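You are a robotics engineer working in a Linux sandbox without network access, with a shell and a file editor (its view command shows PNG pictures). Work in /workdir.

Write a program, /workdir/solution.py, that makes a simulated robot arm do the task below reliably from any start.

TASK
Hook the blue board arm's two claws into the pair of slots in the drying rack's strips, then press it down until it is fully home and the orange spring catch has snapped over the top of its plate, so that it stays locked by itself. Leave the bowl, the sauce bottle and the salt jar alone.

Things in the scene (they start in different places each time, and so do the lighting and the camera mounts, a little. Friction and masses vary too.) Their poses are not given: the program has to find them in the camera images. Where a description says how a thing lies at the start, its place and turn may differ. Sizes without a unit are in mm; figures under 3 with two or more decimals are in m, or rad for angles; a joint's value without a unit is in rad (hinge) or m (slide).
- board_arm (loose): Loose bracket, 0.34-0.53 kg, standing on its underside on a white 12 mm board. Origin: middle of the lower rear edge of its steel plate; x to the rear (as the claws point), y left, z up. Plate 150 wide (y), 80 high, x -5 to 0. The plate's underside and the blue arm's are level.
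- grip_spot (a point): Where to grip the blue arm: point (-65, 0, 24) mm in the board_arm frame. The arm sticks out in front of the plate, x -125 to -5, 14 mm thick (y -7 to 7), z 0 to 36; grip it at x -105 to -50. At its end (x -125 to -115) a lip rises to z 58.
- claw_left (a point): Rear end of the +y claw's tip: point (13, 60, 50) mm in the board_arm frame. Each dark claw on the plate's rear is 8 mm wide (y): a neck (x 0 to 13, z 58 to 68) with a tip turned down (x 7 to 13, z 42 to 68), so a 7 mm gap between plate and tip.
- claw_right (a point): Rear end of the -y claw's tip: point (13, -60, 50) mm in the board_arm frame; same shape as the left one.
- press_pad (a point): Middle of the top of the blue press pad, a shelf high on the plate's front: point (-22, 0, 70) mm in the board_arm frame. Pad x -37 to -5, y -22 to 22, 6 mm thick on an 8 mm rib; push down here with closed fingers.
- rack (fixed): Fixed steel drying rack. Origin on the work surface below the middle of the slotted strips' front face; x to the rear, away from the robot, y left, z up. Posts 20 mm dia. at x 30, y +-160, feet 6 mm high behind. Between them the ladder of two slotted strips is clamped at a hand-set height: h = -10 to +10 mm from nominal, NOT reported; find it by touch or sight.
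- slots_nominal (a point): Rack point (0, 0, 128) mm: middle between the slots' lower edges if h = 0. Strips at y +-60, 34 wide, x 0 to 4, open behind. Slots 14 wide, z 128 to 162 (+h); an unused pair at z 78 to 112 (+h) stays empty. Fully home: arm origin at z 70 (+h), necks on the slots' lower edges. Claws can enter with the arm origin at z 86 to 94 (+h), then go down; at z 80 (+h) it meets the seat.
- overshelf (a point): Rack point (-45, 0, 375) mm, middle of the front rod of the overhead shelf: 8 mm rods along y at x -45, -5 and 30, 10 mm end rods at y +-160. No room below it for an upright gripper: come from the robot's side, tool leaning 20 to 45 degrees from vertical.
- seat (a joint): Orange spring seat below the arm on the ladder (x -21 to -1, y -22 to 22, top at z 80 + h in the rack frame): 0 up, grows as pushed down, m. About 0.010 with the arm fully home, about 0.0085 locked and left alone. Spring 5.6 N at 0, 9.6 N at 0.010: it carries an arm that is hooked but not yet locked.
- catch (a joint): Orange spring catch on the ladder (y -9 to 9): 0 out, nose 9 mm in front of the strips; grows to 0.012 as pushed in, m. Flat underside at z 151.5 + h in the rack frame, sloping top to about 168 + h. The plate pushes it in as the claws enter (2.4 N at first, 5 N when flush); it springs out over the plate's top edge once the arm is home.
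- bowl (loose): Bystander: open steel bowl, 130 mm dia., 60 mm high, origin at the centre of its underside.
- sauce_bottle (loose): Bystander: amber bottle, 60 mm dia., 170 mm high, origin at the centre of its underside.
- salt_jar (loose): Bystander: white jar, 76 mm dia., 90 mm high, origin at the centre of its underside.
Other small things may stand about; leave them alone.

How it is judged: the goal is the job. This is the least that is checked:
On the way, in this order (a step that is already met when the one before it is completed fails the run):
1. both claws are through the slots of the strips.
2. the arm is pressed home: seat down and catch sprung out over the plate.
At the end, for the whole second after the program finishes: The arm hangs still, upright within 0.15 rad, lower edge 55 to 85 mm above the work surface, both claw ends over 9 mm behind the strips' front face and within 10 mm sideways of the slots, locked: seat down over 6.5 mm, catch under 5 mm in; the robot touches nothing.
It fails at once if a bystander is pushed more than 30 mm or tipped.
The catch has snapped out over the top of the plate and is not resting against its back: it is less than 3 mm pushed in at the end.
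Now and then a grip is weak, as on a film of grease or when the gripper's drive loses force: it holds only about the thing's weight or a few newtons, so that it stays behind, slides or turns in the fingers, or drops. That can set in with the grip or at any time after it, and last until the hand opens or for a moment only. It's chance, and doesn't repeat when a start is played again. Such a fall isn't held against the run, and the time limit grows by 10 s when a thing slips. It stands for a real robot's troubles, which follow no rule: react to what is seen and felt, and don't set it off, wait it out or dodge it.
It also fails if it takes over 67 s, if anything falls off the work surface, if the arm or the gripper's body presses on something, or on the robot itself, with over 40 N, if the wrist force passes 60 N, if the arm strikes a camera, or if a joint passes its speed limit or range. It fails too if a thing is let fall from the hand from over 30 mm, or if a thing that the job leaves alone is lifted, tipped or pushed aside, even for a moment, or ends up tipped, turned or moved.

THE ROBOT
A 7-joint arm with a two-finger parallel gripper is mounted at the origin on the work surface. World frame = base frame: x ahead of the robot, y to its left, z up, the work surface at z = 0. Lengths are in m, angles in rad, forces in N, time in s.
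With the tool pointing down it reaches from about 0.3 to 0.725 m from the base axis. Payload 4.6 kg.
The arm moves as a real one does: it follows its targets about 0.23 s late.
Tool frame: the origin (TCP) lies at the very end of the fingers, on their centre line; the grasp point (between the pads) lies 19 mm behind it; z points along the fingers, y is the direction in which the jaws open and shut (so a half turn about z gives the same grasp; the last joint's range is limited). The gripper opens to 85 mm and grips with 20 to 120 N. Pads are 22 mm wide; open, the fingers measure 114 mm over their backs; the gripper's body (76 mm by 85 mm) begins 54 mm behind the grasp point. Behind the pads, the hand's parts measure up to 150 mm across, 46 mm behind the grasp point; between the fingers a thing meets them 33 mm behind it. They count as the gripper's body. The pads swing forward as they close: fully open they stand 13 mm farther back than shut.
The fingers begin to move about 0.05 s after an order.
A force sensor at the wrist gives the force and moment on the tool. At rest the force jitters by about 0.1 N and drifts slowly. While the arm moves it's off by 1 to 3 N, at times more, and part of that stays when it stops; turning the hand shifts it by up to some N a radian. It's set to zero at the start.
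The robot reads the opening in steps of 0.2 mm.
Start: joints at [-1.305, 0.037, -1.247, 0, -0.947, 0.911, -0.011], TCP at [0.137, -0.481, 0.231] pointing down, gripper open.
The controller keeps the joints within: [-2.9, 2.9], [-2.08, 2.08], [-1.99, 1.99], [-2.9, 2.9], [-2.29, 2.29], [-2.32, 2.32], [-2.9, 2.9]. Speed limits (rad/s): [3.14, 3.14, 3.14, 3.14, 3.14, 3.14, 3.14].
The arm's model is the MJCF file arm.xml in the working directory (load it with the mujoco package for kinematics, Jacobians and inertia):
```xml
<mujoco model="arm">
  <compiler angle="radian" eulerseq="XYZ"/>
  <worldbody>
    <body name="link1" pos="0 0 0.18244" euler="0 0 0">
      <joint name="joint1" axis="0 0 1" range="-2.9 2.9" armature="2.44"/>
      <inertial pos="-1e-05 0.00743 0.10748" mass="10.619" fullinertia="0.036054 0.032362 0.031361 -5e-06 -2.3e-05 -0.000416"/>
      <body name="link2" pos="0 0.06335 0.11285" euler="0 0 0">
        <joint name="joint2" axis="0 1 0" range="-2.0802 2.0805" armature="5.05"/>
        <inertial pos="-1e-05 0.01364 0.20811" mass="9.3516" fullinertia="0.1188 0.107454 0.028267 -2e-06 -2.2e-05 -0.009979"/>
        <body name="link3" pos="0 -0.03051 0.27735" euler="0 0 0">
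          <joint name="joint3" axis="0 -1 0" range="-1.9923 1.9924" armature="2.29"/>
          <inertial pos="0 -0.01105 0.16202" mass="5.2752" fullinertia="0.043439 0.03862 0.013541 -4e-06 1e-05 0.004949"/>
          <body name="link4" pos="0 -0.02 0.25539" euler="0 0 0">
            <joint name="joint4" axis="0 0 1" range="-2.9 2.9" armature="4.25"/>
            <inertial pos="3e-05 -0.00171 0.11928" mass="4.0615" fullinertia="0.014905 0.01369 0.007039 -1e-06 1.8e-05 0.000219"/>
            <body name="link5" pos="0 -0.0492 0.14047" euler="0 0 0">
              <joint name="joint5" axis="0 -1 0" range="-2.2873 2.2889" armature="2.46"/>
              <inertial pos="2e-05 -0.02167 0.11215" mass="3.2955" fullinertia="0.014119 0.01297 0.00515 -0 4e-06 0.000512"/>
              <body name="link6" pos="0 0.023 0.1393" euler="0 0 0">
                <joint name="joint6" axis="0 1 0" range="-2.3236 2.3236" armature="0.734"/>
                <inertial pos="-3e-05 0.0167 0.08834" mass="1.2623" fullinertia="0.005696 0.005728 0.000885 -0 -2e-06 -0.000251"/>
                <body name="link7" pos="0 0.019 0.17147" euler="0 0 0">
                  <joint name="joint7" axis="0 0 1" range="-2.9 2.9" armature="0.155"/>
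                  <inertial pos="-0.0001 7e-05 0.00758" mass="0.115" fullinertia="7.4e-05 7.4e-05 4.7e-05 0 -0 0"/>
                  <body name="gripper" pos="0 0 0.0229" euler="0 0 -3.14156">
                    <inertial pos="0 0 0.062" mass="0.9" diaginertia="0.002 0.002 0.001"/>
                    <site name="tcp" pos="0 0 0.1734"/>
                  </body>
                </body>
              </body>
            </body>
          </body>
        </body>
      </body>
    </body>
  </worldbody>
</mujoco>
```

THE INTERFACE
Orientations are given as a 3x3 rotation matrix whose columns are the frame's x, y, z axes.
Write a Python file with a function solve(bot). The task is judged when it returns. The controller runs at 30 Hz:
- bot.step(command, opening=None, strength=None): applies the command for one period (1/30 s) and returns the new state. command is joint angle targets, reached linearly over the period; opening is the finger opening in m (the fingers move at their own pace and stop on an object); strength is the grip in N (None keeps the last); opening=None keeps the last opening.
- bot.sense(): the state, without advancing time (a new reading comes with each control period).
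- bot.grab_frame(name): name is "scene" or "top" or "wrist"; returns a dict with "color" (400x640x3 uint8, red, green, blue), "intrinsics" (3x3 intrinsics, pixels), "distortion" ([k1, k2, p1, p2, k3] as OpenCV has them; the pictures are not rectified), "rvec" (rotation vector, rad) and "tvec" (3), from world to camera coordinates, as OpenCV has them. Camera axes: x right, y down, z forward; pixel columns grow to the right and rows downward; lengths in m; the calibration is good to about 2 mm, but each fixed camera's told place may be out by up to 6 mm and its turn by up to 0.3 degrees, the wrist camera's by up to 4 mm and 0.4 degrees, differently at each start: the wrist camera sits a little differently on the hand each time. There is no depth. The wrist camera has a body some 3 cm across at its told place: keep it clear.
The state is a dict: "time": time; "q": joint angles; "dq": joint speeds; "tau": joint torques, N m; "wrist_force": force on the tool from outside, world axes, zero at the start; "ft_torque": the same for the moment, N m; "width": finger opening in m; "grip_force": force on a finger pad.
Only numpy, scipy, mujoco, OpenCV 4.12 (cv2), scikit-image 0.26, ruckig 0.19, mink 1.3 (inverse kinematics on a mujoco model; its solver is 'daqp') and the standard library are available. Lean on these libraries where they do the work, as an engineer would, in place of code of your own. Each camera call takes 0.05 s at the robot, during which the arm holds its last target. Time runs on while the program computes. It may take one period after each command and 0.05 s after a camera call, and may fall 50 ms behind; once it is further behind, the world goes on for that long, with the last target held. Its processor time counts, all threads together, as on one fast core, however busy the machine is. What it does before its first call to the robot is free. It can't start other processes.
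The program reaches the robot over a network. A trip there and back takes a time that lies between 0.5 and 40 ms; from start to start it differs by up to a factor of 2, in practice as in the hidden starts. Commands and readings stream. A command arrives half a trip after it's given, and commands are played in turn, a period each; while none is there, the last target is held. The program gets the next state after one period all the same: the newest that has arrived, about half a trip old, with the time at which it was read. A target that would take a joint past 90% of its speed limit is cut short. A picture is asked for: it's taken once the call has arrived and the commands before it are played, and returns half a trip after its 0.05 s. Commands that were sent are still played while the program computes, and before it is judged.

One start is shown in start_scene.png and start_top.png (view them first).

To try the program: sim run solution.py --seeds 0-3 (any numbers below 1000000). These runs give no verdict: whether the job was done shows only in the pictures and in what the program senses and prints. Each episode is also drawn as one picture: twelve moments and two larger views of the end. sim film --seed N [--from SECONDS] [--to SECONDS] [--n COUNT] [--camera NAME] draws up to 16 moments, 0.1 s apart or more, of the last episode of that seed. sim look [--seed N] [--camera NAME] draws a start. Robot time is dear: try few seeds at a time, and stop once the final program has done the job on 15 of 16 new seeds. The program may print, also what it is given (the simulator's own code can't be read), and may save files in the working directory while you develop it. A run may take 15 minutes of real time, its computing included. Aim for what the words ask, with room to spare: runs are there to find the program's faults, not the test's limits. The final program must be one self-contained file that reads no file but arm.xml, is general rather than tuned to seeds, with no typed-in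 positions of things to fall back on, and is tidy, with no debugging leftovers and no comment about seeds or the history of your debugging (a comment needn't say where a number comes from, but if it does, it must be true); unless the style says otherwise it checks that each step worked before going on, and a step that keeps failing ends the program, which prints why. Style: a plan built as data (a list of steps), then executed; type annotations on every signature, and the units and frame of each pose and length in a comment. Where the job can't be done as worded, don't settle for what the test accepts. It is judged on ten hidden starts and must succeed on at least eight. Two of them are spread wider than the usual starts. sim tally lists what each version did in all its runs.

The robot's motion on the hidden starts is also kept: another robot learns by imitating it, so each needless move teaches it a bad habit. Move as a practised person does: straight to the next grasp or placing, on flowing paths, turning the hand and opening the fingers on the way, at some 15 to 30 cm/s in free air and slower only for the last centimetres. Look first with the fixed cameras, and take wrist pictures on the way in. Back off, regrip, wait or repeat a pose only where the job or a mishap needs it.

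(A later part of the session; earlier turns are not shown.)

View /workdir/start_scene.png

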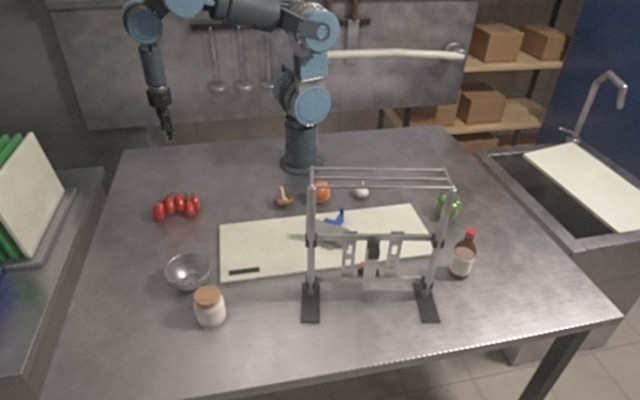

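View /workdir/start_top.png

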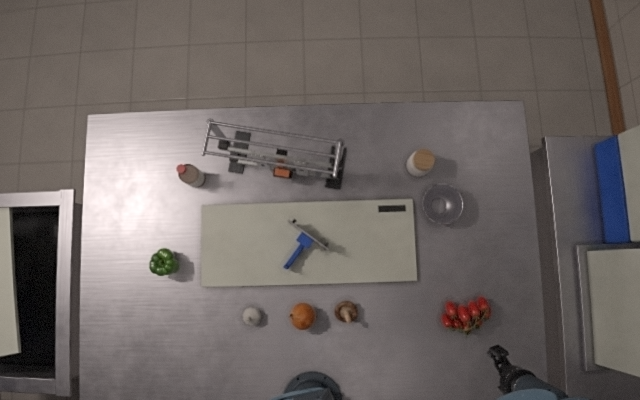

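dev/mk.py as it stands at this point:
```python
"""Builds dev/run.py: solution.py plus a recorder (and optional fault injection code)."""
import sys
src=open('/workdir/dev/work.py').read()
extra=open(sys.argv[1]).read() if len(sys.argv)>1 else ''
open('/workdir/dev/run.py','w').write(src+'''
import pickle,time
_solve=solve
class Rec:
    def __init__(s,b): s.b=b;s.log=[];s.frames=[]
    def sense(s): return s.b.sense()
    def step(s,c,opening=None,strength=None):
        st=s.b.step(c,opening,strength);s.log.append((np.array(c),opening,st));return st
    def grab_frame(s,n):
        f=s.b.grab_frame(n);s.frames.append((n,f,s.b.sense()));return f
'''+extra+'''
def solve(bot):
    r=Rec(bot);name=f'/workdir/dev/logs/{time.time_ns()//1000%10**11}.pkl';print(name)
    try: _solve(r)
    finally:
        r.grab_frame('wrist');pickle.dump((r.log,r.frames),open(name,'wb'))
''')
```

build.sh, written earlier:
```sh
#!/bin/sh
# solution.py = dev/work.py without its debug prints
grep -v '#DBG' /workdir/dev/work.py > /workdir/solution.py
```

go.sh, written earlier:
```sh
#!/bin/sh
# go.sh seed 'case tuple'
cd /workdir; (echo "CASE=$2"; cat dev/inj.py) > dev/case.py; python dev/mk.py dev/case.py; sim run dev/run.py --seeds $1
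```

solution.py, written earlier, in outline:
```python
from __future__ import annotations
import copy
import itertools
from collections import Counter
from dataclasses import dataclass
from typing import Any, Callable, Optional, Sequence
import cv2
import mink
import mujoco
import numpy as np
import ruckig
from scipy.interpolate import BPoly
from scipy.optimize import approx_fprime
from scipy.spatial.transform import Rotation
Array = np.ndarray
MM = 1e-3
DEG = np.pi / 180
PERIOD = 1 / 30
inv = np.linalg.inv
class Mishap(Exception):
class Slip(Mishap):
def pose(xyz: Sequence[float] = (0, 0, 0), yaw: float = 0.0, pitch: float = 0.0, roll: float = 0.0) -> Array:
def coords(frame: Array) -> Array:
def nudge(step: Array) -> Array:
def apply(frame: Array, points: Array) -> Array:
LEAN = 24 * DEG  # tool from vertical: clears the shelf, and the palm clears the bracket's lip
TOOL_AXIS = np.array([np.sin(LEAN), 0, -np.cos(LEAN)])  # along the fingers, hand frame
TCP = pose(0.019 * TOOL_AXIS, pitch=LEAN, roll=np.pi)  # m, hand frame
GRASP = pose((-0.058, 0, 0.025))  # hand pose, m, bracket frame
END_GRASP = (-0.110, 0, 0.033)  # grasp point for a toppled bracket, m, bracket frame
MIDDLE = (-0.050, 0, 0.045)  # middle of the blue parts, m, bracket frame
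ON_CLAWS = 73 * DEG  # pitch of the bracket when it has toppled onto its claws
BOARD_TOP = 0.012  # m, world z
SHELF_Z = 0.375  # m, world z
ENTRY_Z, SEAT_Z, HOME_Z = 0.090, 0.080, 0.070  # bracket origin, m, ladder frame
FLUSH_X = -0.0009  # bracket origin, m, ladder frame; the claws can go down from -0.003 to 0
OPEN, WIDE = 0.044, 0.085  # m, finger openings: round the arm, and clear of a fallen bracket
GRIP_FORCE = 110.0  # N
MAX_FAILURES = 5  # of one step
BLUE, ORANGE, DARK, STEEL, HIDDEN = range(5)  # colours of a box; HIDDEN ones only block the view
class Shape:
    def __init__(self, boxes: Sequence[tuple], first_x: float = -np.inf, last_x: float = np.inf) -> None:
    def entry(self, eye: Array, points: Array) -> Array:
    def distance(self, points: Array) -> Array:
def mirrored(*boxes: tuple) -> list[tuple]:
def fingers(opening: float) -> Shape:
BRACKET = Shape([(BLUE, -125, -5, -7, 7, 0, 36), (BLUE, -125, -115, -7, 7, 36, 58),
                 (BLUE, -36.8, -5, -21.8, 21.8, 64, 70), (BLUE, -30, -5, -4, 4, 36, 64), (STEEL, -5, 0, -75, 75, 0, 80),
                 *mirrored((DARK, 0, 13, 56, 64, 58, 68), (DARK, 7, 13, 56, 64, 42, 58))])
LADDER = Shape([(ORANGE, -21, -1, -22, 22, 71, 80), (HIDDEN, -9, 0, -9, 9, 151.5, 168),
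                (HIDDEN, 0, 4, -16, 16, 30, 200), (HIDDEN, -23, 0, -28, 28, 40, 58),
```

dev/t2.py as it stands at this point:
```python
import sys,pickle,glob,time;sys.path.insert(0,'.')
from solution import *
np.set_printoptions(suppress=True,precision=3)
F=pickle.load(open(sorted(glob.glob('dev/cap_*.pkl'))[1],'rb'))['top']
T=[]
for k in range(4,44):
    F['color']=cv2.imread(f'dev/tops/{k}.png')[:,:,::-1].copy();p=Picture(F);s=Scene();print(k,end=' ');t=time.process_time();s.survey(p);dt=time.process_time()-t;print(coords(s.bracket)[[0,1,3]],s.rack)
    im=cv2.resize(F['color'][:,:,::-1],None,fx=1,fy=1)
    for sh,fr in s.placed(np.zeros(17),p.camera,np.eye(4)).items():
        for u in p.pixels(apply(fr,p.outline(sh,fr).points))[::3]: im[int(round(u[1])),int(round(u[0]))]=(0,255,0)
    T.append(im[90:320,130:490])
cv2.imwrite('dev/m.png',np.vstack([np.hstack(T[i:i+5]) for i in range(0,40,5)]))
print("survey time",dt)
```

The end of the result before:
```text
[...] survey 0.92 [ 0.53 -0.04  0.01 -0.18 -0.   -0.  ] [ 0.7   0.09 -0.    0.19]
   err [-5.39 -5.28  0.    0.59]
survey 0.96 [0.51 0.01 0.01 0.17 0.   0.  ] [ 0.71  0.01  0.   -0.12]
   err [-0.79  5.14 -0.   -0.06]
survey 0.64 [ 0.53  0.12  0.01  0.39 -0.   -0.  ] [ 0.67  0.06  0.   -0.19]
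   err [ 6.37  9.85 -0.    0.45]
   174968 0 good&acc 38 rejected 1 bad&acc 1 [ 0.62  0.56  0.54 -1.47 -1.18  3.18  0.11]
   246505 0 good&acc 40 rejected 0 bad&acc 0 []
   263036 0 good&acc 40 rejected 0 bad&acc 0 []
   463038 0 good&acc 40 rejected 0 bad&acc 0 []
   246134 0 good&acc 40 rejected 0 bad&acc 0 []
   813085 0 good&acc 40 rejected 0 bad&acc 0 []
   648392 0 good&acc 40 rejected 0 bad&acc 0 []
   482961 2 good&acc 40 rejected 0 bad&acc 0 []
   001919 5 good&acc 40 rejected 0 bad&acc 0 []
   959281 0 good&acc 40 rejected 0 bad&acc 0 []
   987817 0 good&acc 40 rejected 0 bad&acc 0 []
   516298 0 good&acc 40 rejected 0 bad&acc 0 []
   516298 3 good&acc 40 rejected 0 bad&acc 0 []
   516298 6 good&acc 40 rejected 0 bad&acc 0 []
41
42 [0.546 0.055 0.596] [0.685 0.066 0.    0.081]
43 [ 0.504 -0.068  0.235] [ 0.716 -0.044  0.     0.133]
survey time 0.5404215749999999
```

```bash
cd /workdir && cat dev/t2.py | head -20; sed 's/from solution import/sys.path.insert(0,"\/workdir\/dev");from work import/' dev/t2.py > dev/t2b.py; python dev/t2b.py | grep '^survey 0' | awk '{print $2}' | sort -n | tr '\n' ' '; cat dev/go.sh; ls dev; cat dev/inject*.py 2>/dev/null | head -60
```

```text
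import sys,pickle,glob,time;sys.path.insert(0,'.')
from solution import *
np.set_printoptions(suppress=True,precision=3)
F=pickle.load(open(sorted(glob.glob('dev/cap_*.pkl'))[1],'rb'))['top']
T=[]
for k in range(4,44):
    F['color']=cv2.imread(f'dev/tops/{k}.png')[:,:,::-1].copy();p=Picture(F);s=Scene();print(k,end=' ');t=time.process_time();s.survey(p);dt=time.process_time()-t;print(coords(s.bracket)[[0,1,3]],s.rack)
    im=cv2.resize(F['color'][:,:,::-1],None,fx=1,fy=1)
    for sh,fr in s.placed(np.zeros(17),p.camera,np.eye(4)).items():
        for u in p.pixels(apply(fr,p.outline(sh,fr).points))[::3]: im[int(round(u[1])),int(round(u[0]))]=(0,255,0)
    T.append(im[90:320,130:490])
cv2.imwrite('dev/m.png',np.vstack([np.hstack(T[i:i+5]) for i in range(0,40,5)]))
print("survey time",dt)
#!/bin/sh
# go.sh seed 'case tuple'
cd /workdir; (echo "CASE=$2"; cat dev/inj.py) > dev/case.py; python dev/mk.py dev/case.py; sim run dev/run.py --seeds $1
a.py
b.py
build.sh
c.py
cap.py
cap_1799214792713232431.pkl
cap_1799214792803314298.pkl
cap_1799214793159198873.pkl
cap_1799214793199973254.pkl
case.py
d.py
drop.py
e.py
e1_0.pkl
e1_1.pkl
edit1.py
edit2.py
edit3.py
exp1.py
go.sh
ik.py
inj.py
logs
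m.png
m0.png
m1.png
m2.png
mk.py
mkset.py
run.py
set.pkl
show.py
t1.py
t10.py
t2.py
t2b.py
t2new.txt
t3.py
t4.py
t5.py
t6.py
t7.py
t8.py
t9.py
tops
tr.py
v1.py
vis.py
work.py
work_before_tidy.py
```

```bash
cd /workdir && python dev/t2b.py | grep -o 'survey 0[0-9.]*' | awk '{print $2}' | sort -n | tr '\n' ' '; echo; cat dev/inj.py
```

```text
0.68 0.7 0.71 0.74 0.83 0.83 0.83 0.83 0.84 0.85 0.86 0.86 0.86 0.88 0.88 0.89 0.89 0.9 0.9 0.9 0.9 0.91 0.91 0.91 0.91 0.92 0.92 0.92 0.93 0.95 0.95 0.95 0.95 0.96 0.96 0.96 0.96 0.96 0.97 0.98 

_run=Job.execute
def _exec(self,step):
    b=self.robot.bot;b.job=self;b.cur=step.name;b.t0=self.robot.state['time'];return _run(self,step)
Job.execute=_exec
_step=Rec.step
def _inj(s,c,opening=None,strength=None):
    now=s.b.sense()['time'];C=getattr(s,'case',None)
    if C is None and CASE and getattr(s,'cur','')==CASE[0][0] and now-s.t0>=CASE[0][1]:
        C=s.case=CASE.pop(0);s.on=now;s.zero=0;print('INJECT',C,round(now,2),(s.job.at_ladder[:3]*1e3).round())
    if C and (now-s.on>C[3] or opening>0.02 or s.zero>5): C=s.case=None
    st=_step(s,c,C[2] if C else opening,20 if C else strength)
    if C:
        s.zero=s.zero+1 if st['grip_force']<.05 else 0
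        st=dict(st,grip_force=107.)
    return st
Rec.step=_inj
```

```bash
cd /workdir && cat > dev/bias.py <<'EOF'
_run=Job.execute
def _exec(self,step):
    if step.name=='put the claws through' and not getattr(self,'biased',0):
        self.biased=1;self.scene.rack[2]+=0.009;print('INJECT h+9mm')
    return _run(self,step)
Job.execute=_exec
EOF
python dev/mk.py dev/bias.py && sim run dev/run.py --seeds 112; dev/go.sh 52 '[("line up with the slots",0.5,0.0141,3)]'; python dev/mk.py
```

```text
seed 112: ran (16.58 s, 0.25 s of it while the program computed)
  peaks (forces smoothed over 0.04 s; joint_speed as a share of its limit): {'wrist_N': 27.82, 'joint_speed': 0.53}
  printed:
    /workdir/dev/logs/18263126992.pkl
    survey 0.64 [ 0.53   0.116  0.012  0.39  -0.    -0.   ] [ 0.672  0.057  0.    -0.194]
    0.13 reach over the bracket
      bracket 0.71 [531.8 110.9  12.   23.   -0.    0. ]
    3.52 come down round the arm
      bracket 0.86 [531.2 106.9  12.   22.3  -0.    0.1]
    4.63 grip the arm
      hold 0.92 [-57.4   0.2  24.6  -0.1   0.1  -0.1]
    5.02 carry to the rack
      grip 0.94 0.56.36 line up with the slots
      grip 0.94 0.6  rack 0.56 [665.2  46.1   7.1 -12.1] [-69.3   7.9  86. ]
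      grip 0.9 0.6  rack 0.71 [664.9  46.3   7.5 -11.9] [-51.1   4.2  87.1]
      grip 0.93 0.4  rack 0.71 [664.9  46.4   7.6 -11.8] [-37.2   1.   88.9]
    7.42 put the claws through
    INJECT h+9mm
      grip 0.88 1.0  through [-13.5  -0.1  87. ] [-17.9  -1.5   2.3]
    8.3 s, put the claws through: the claws have not gone through the slots
    8.73 draw back from the slots
    9.83 line up with the slots
      grip 0.88 0.7  rack 0.76 [664.5  46.7   7.6 -11.8] [-68.6  -0.2  98.9]
      grip 0.89 0.7  rack 0.79 [664.6  46.7   7.8 -11.7] [-52.7  -0.1  94.4]
      grip 0.94 0.5  rack 0.74 [664.7  46.8   7.8 -11.7] [-36.9  -0.   90.8]
    11.24 put the claws through
      grip 0.97 0.4  through [-1.6 -0.  89.4] [-5.1 -0.2 -0.7]
    12.55 lower onto the seat
    13.38 press home
      home [-0.2 -0.1 68.5] [-18.9  -3.2  24.3]
      catch [[0.52 0.48 0.48 0.53 0.51 0.52]]
    14.19 let go
    14.39 leave the bracket
      locked True [-0.8  0.  71.3  0.2 -0.1  0. ]
      catch [[0.54 0.52 0.49 0.53 0.54 0.53]]
    The bracket is home and the catch is out over its plate.
seed 112 drawn, picture: /workdir/pics/film_39_112.png
1 run
seed 52: ran (22.12 s, 1.69 s of it while the program computed)
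  peaks (forces smoothed over 0.04 s; joint_speed as a share of its limit): {'wrist_N': 27.02, 'joint_speed': 0.48}
  printed:
    /workdir/dev/logs/18305034688.pkl
    survey 0.94 [ 0.555 -0.034  0.012 -0.22  -0.    -0.   ] [0.672 0.008 0.    0.195]
    0.12 reach over the bracket
      bracket 0.97 [551.9 -27.2  11.9 -13.    0.    0.1]
    3.26 come down round the arm
      bracket 0.85 [551.6 -28.1  11.9 -12.9   0.    0.1]
    4.36 grip the arm
      hold 0.92 [-58.4   0.   25.6  -0.   -0.1  -0.1]
    4.72 carry to the rack
    4.9 s, carry to the rack: the grip has lost its force
      search [0.89 0.69 0.63] [ 58.2   0.1 -26.1   0.   -0.1   0.2]
    5.42 bring the bracket down
    6.12 set the bracket down
    6.46 let go
    6.62 see how the bracket stands
      search [0.87 0.87 0.01] [552.1 -27.9  11.7 -12.9  -0.1   0.3]
    6.99 settle round the arm
    7.45 grip the arm
      hold 0.94 [-57.7   0.   25.3  -0.   -0.1  -0. ]
    7.82 carry to the rack
      grip 0.94 0.18.98 line up with the slots
      grip 0.88 0.3  rack 0.95 [669.1  13.9  -0.4  11.1] [-75.2  -1.6  92.7]
      grip 0.9 0.5  rack 0.93 [669.   13.9  -0.3  11. ] [-54.8  -0.2  91.9]
    INJECT ('line up with the slots', 0.5, 0.0141, 3) 9.48 [-53.  -0.  92.]
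    9.6 s, line up with the slots: the bracket's weight has left the hand
    10.05 let go
    10.48 look for the bracket
      search [0.83 0.83 0.83] [625.3 -29.2  12.2  17.8  -0.2  -0.1]
    11.82 reach over the bracket
      bracket 0.96 [625.6 -29.3  12.   17.9  -0.2   0.1]
    13.38 come down round the arm
      bracket 0.82 [626.1 -29.1  12.   18.   -0.2   0.3]
    14.45 grip the arm
      hold 0.96 [-58.5  -0.   25.    0.   -0.   -0. ]
    14.82 carry to the rack
      grip 0.96 0.115.78 line up with the slots
      grip 0.89 0.3  rack 0.96 [669.1  13.9  -0.4  11.1] [-71.7  -2.2  90. ]
      grip 0.92 0.2  rack 0.91 [669.1  13.9  -0.5  11.1] [-54.9  -0.2  91.9]
      grip 0.93 0.3  rack 0.96 [669.1  14.   -0.5  11.1] [-38.7  -0.1  90.5]
    16.82 put the claws through
      grip 0.94 0.6  through [-1.7  0.1 89.5] [-4.6  0.  -0.1]
    18.12 lower onto the seat
    18.95 press home
      home [ 0.2 -0.1 68.7] [-15.6   1.4  22.3]
      catch [[0.52 0.51 0.51 0.56 0.56 0.57]]
    19.75 let go
    19.95 leave the bracket
      locked True [ 0.2 -0.4 70.5  0.  -0.2 -0.1]
      catch [[0.51 0.5  0.51 0.53 0.53 0.54]]
    The bracket is home and the catch is out over its plate.
seed 52 drawn, picture: /workdir/pics/film_40_52.png
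1 run
```

```bash
cd /workdir && dev/build.sh && grep -n -i -E "dbg|seed|debug|print\(" solution.py; awk 'length>120{print NR": "length}' solution.py; sim run solution.py --seeds 200-207
```

```text
177:def footprint(rectangles: Sequence[tuple], yaw: float) -> Array:
197:BRACKET_KERNELS = {yaw: [footprint([(-125, -5, -7, 7), (-37, -5, -22, 22)], yaw)]
199:RACK_KERNELS = {yaw: [footprint([(-20, 120, 135, 185), (-20, 120, -185, -135)], yaw),
200:                      footprint([(x - 4, x + 4, -160, 160) for x in (-45, -5, 30)]
202:                      footprint([(-21, -1, -22, 22)], yaw)] for yaw in np.arange(-45, 46, 2.5) * DEG}
1111:                print(f"{self.robot.state['time']:.1f} s, {step.name}: {mishap}")
1122:        print("The bracket is home and the catch is out over its plate.")
1126:        print(f"Giving up: {mishap}")
seed 200: ran (12.45 s, 0.23 s of it while the program computed)
  peaks (forces smoothed over 0.04 s; joint_speed as a share of its limit): {'wrist_N': 21.84, 'joint_speed': 0.33}
  printed:
    The bracket is home and the catch is out over its plate.
seed 201: ran (12.24 s, 0.26 s of it while the program computed)
  peaks (forces smoothed over 0.04 s; joint_speed as a share of its limit): {'wrist_N': 24.79, 'joint_speed': 0.31}
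  printed:
    The bracket is home and the catch is out over its plate.
seed 202: ran (13.26 s, 0.23 s of it while the program computed)
  peaks (forces smoothed over 0.04 s; joint_speed as a share of its limit): {'wrist_N': 27.32, 'joint_speed': 0.23}
  printed:
    The bracket is home and the catch is out over its plate.
seed 203: ran (13.93 s, 0.29 s of it while the program computed)
  peaks (forces smoothed over 0.04 s; joint_speed as a share of its limit): {'wrist_N': 22.68, 'joint_speed': 0.38}
  printed:
    The bracket is home and the catch is out over its plate.
seed 204: ran (12.18 s, 0.3 s of it while the program computed)
  peaks (forces smoothed over 0.04 s; joint_speed as a share of its limit): {'wrist_N': 25.54, 'joint_speed': 0.36}
  printed:
    The bracket is home and the catch is out over its plate.
seed 205: ran (13.43 s, 0.24 s of it while the program computed)
  peaks (forces smoothed over 0.04 s; joint_speed as a share of its limit): {'wrist_N': 27.56, 'joint_speed': 0.24}
  printed:
    The bracket is home and the catch is out over its plate.
seed 206: ran (12.25 s, 0.24 s of it while the program computed)
  peaks (forces smoothed over 0.04 s; joint_speed as a share of its limit): {'wrist_N': 27.14, 'joint_speed': 0.23}
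  printed:
    The bracket is home and the catch is out over its plate.
seed 207: ran (13.37 s, 0.26 s of it while the program computed)
  peaks (forces smoothed over 0.04 s; joint_speed as a share of its limit): {'wrist_N': 29.11, 'joint_speed': 0.31}
  printed:
    The bracket is home and the catch is out over its plate.
seed 200 drawn, picture: /workdir/pics/film_48_200.png
seed 201 drawn, picture: /workdir/pics/film_48_201.png
seed 202 drawn, picture: /workdir/pics/film_48_202.png
seed 203 drawn, picture: /workdir/pics/film_48_203.png
seed 204 drawn, picture: /workdir/pics/film_48_204.png
seed 205 drawn, picture: /workdir/pics/film_48_205.png
seed 206 drawn, picture: /workdir/pics/film_48_206.png
seed 207 drawn, picture: /workdir/pics/film_48_207.png
8 run
```

```bash
cd /workdir && sim run solution.py --seeds 208-215
```

```text
seed 208: ran (12.66 s, 0.19 s of it while the program computed)
  peaks (forces smoothed over 0.04 s; joint_speed as a share of its limit): {'wrist_N': 27.14, 'joint_speed': 0.21}
  printed:
    The bracket is home and the catch is out over its plate.
seed 209: ran (12.41 s, 0.26 s of it while the program computed)
  peaks (forces smoothed over 0.04 s; joint_speed as a share of its limit): {'wrist_N': 25.73, 'joint_speed': 0.26}
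  printed:
    The bracket is home and the catch is out over its plate.
seed 210: ran (13.29 s, 0.38 s of it while the program computed)
  peaks (forces smoothed over 0.04 s; joint_speed as a share of its limit): {'wrist_N': 27.46, 'joint_speed': 0.17}
  printed:
    The bracket is home and the catch is out over its plate.
seed 211: ran (12.18 s, 0.26 s of it while the program computed)
  peaks (forces smoothed over 0.04 s; joint_speed as a share of its limit): {'wrist_N': 27.02, 'joint_speed': 0.28}
  printed:
    The bracket is home and the catch is out over its plate.
seed 212: ran (13.53 s, 0.2 s of it while the program computed)
  peaks (forces smoothed over 0.04 s; joint_speed as a share of its limit): {'wrist_N': 26.13, 'joint_speed': 0.24}
  printed:
    The bracket is home and the catch is out over its plate.
seed 213: ran (12.28 s, 0.24 s of it while the program computed)
  peaks (forces smoothed over 0.04 s; joint_speed as a share of its limit): {'wrist_N': 29.42, 'joint_speed': 0.44}
  printed:
    The bracket is home and the catch is out over its plate.
seed 214: ran (12.47 s, 0.25 s of it while the program computed)
  peaks (forces smoothed over 0.04 s; joint_speed as a share of its limit): {'wrist_N': 30.26, 'joint_speed': 0.59}
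  printed:
    The bracket is home and the catch is out over its plate.
seed 215: ran (12.63 s, 0.25 s of it while the program computed)
  peaks (forces smoothed over 0.04 s; joint_speed as a share of its limit): {'wrist_N': 23.77, 'joint_speed': 0.3}
  printed:
    The bracket is home and the catch is out over its plate.
seed 208 drawn, picture: /workdir/pics/film_56_208.png
seed 209 drawn, picture: /workdir/pics/film_56_209.png
seed 210 drawn, picture: /workdir/pics/film_56_210.png
seed 211 drawn, picture: /workdir/pics/film_56_211.png
seed 212 drawn, picture: /workdir/pics/film_56_212.png
seed 213 drawn, picture: /workdir/pics/film_56_213.png
seed 214 drawn, picture: /workdir/pics/film_56_214.png
seed 215 drawn, picture: /workdir/pics/film_56_215.png
8 run
```

```bash
cd /workdir && python - <<'EOF'
import cv2,glob,numpy as np
def sheet(fs,tag):
    A=[];B=[]
    for f in fs:
        im=cv2.imread(f);n=f[-7:-4]
        w=cv2.resize(im[675:1125,:600],(460,345),interpolation=cv2.INTER_AREA);cv2.putText(w,n,(400,335),0,.7,(0,255,255),2);A.append(w)
        p=np.hstack([im[70:220,20:280],im[520:670,920:1180]]);p=cv2.resize(p,None,fx=.9,fy=.9*1.3);cv2.putText(p,n,(3,18),0,.6,(0,255,255),2);B.append(p)
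    for L,t in((A,'w'),(B,'s')): cv2.imwrite(f'dev/{tag}{t}.png',np.vstack([np.hstack(L[i:i+4]) for i in range(0,16,4)]))
sheet(sorted(glob.glob('pics/film_*_2[01][0-9].png'),key=lambda f:f[-7:]),'end')
EOF
sim tally; ls
```

View /workdir/dev/endw.png

View /workdir/dev/ends.png

```text
versions 1-5: 12 runs
version 6, dev/run.py: 1 runs, on seeds 8; peak wrist force 28 N, highest fall 0 mm, largest shift of a thing to be left alone 0 mm
version 7, dev/run.py: 1 runs, on seeds 8; peak wrist force 28 N, highest fall 60 mm, largest shift of a thing to be left alone 0 mm
version 8, dev/run.py: 1 runs, on seeds 10; peak wrist force 41 N, highest fall 9 mm, largest shift of a thing to be left alone 0 mm
version 9, dev/run.py: 1 runs, on seeds 14; peak wrist force 55 N, highest fall 27 mm, largest shift of a thing to be left alone 0 mm
version 10, dev/run.py: 1 runs, on seeds 14; peak wrist force 16 N, highest fall 0 mm, largest shift of a thing to be left alone 0 mm
version 11, dev/run.py: 1 runs, on seeds 15; peak wrist force 34 N, highest fall 146 mm, largest shift of a thing to be left alone 0 mm
version 12, dev/run.py: 1 runs, on seeds 15; peak wrist force 30 N, highest fall 25 mm, largest shift of a thing to be left alone 0 mm
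version 13, dev/run.py: 3 runs, on seeds 50-51,112; peak wrist force 29 N, highest fall 0 mm, largest shift of a thing to be left alone 0 mm
version 14, solution.py: 16 runs, on seeds 100-115; peak wrist force 32 N, highest fall 0 mm, largest shift of a thing to be left alone 0 mm
version 15, dev/run.py: 1 runs, on seeds 112; peak wrist force 28 N, highest fall 0 mm, largest shift of a thing to be left alone 0 mm
version 16, dev/run.py: 1 runs, on seeds 52; peak wrist force 27 N, highest fall 54 mm, largest shift of a thing to be left alone 0 mm
version 17, solution.py as it stands: 16 runs, on seeds 200-215; peak wrist force 30 N, highest fall 0 mm, largest shift of a thing to be left alone 0 mm
arm.xml
dev
pics
solution.py
start_scene.png
start_top.png
```

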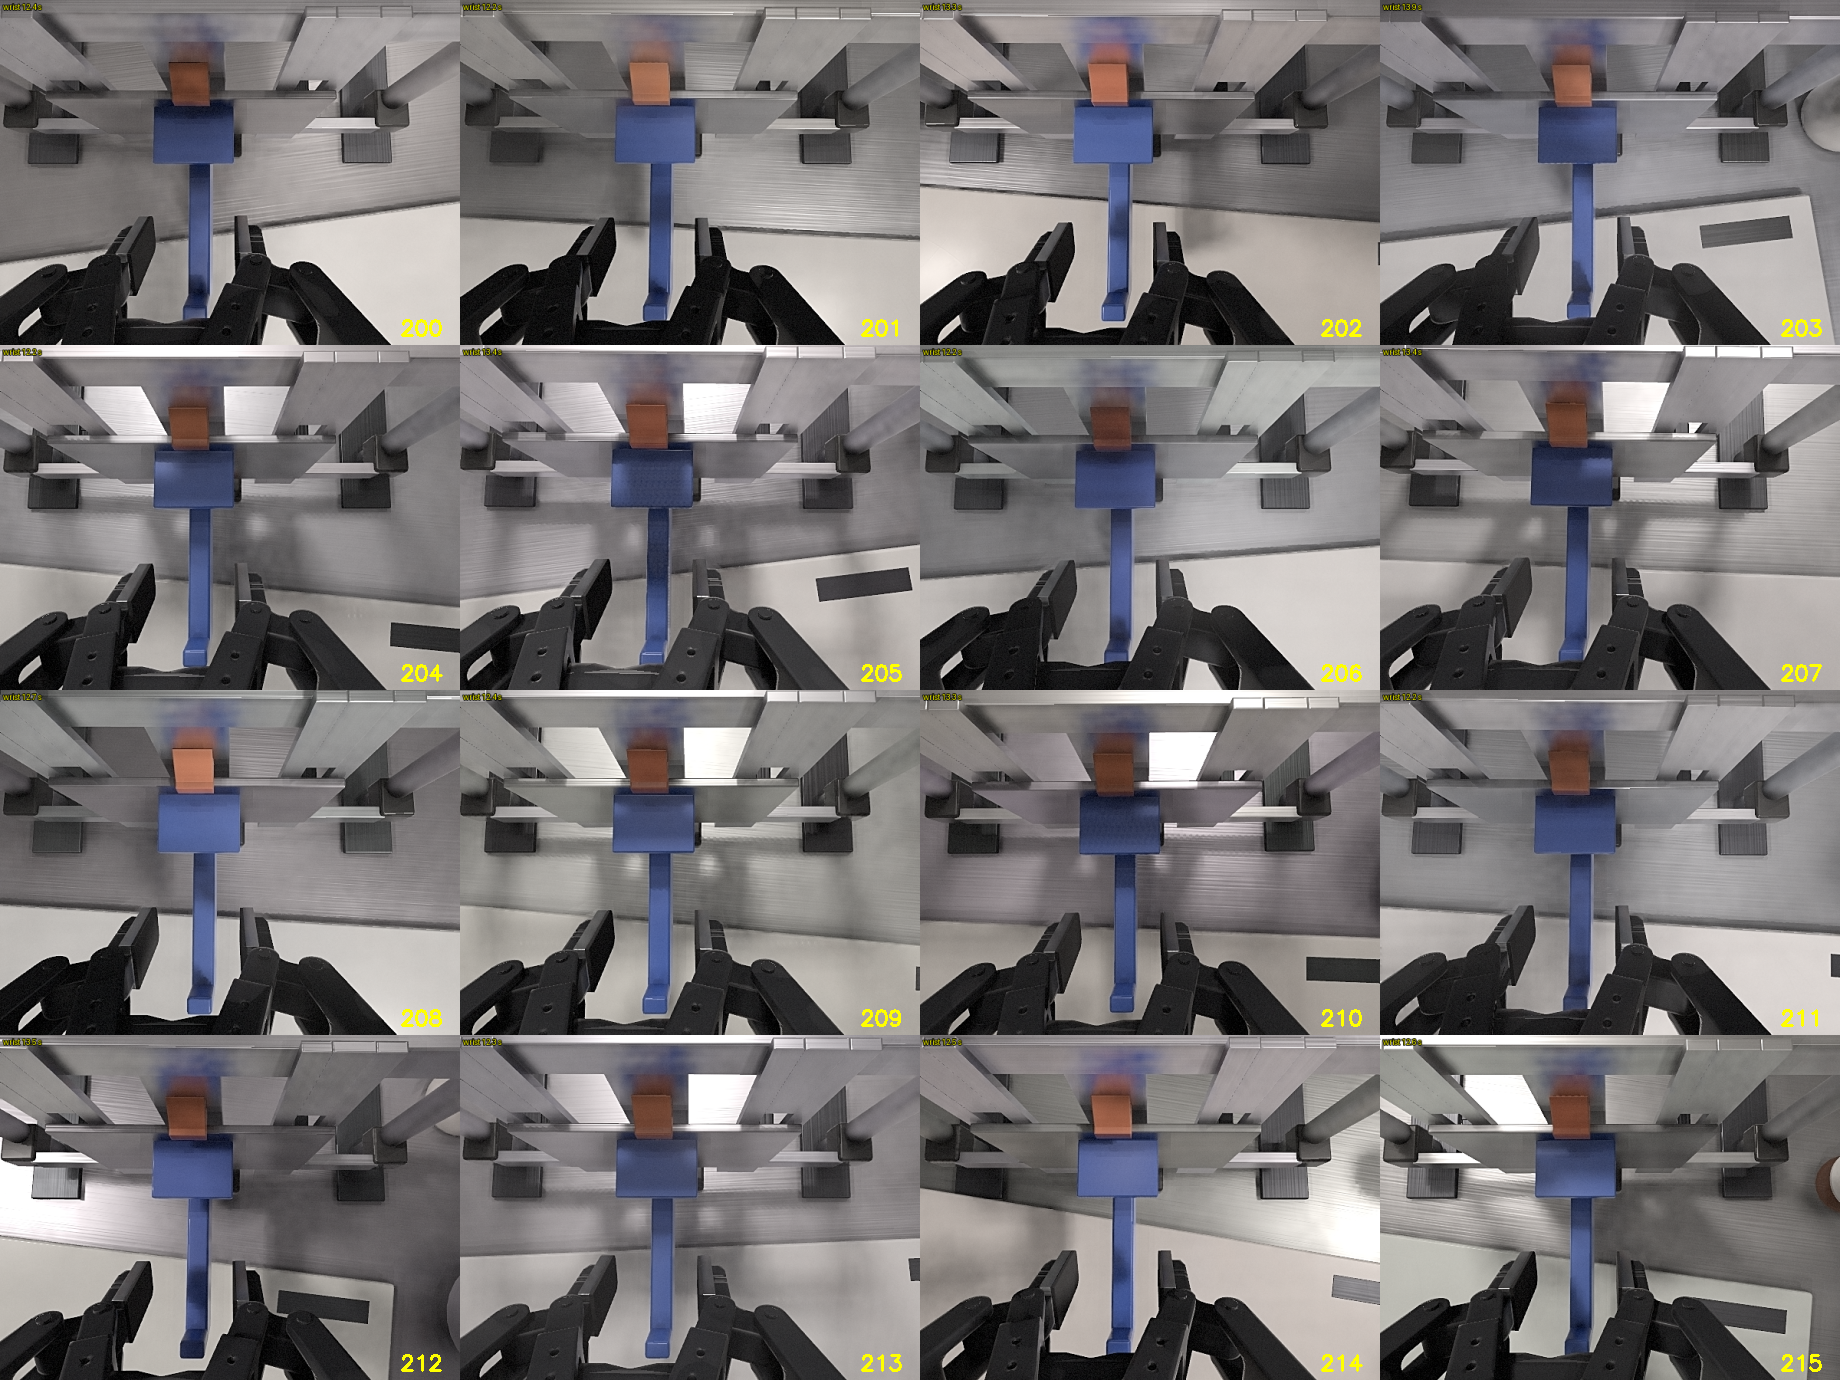

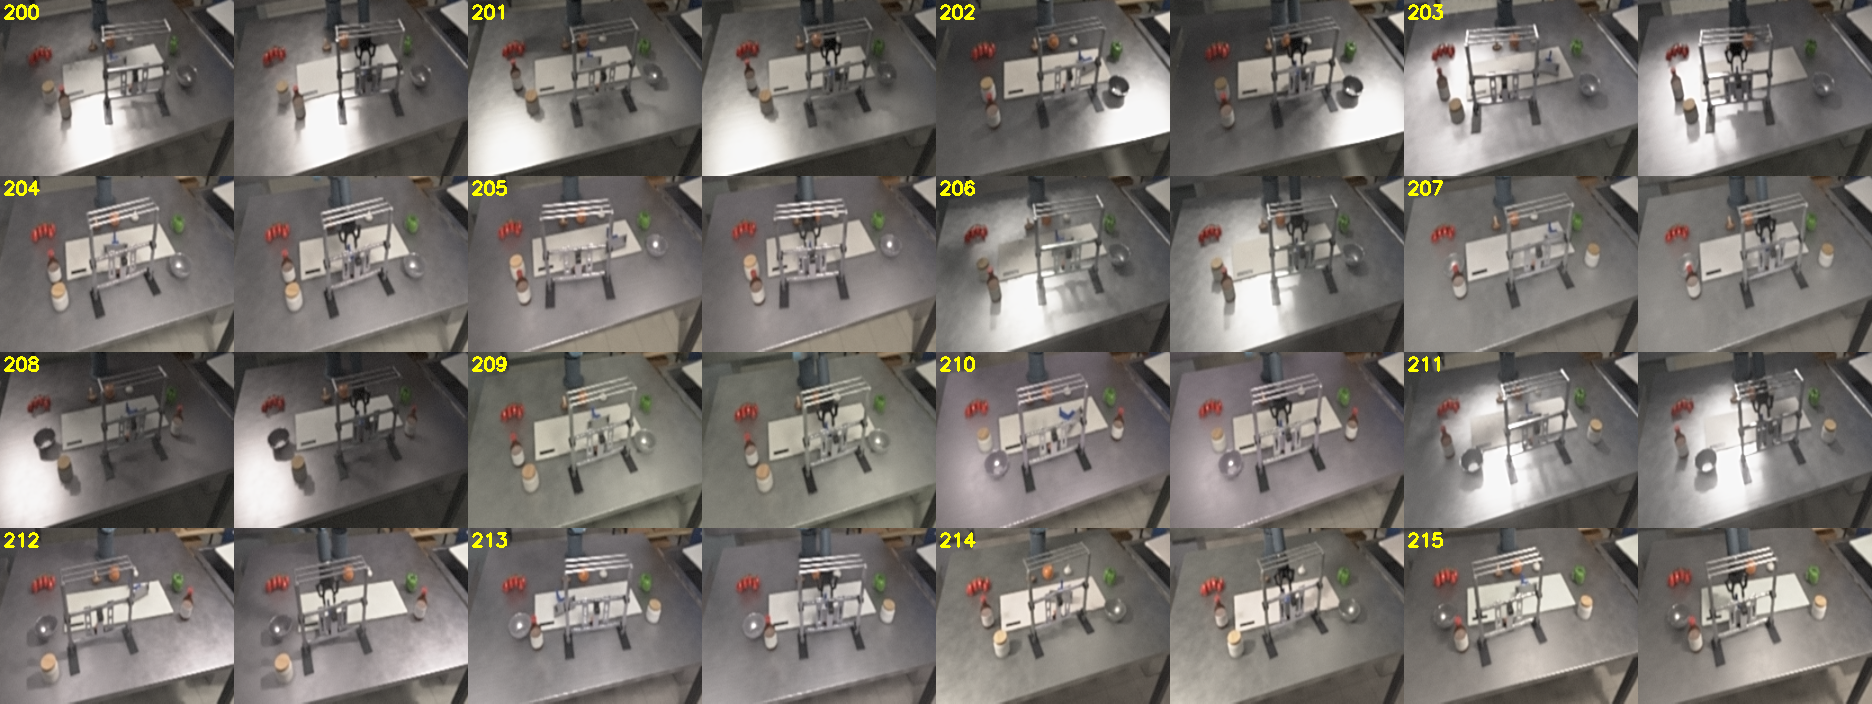

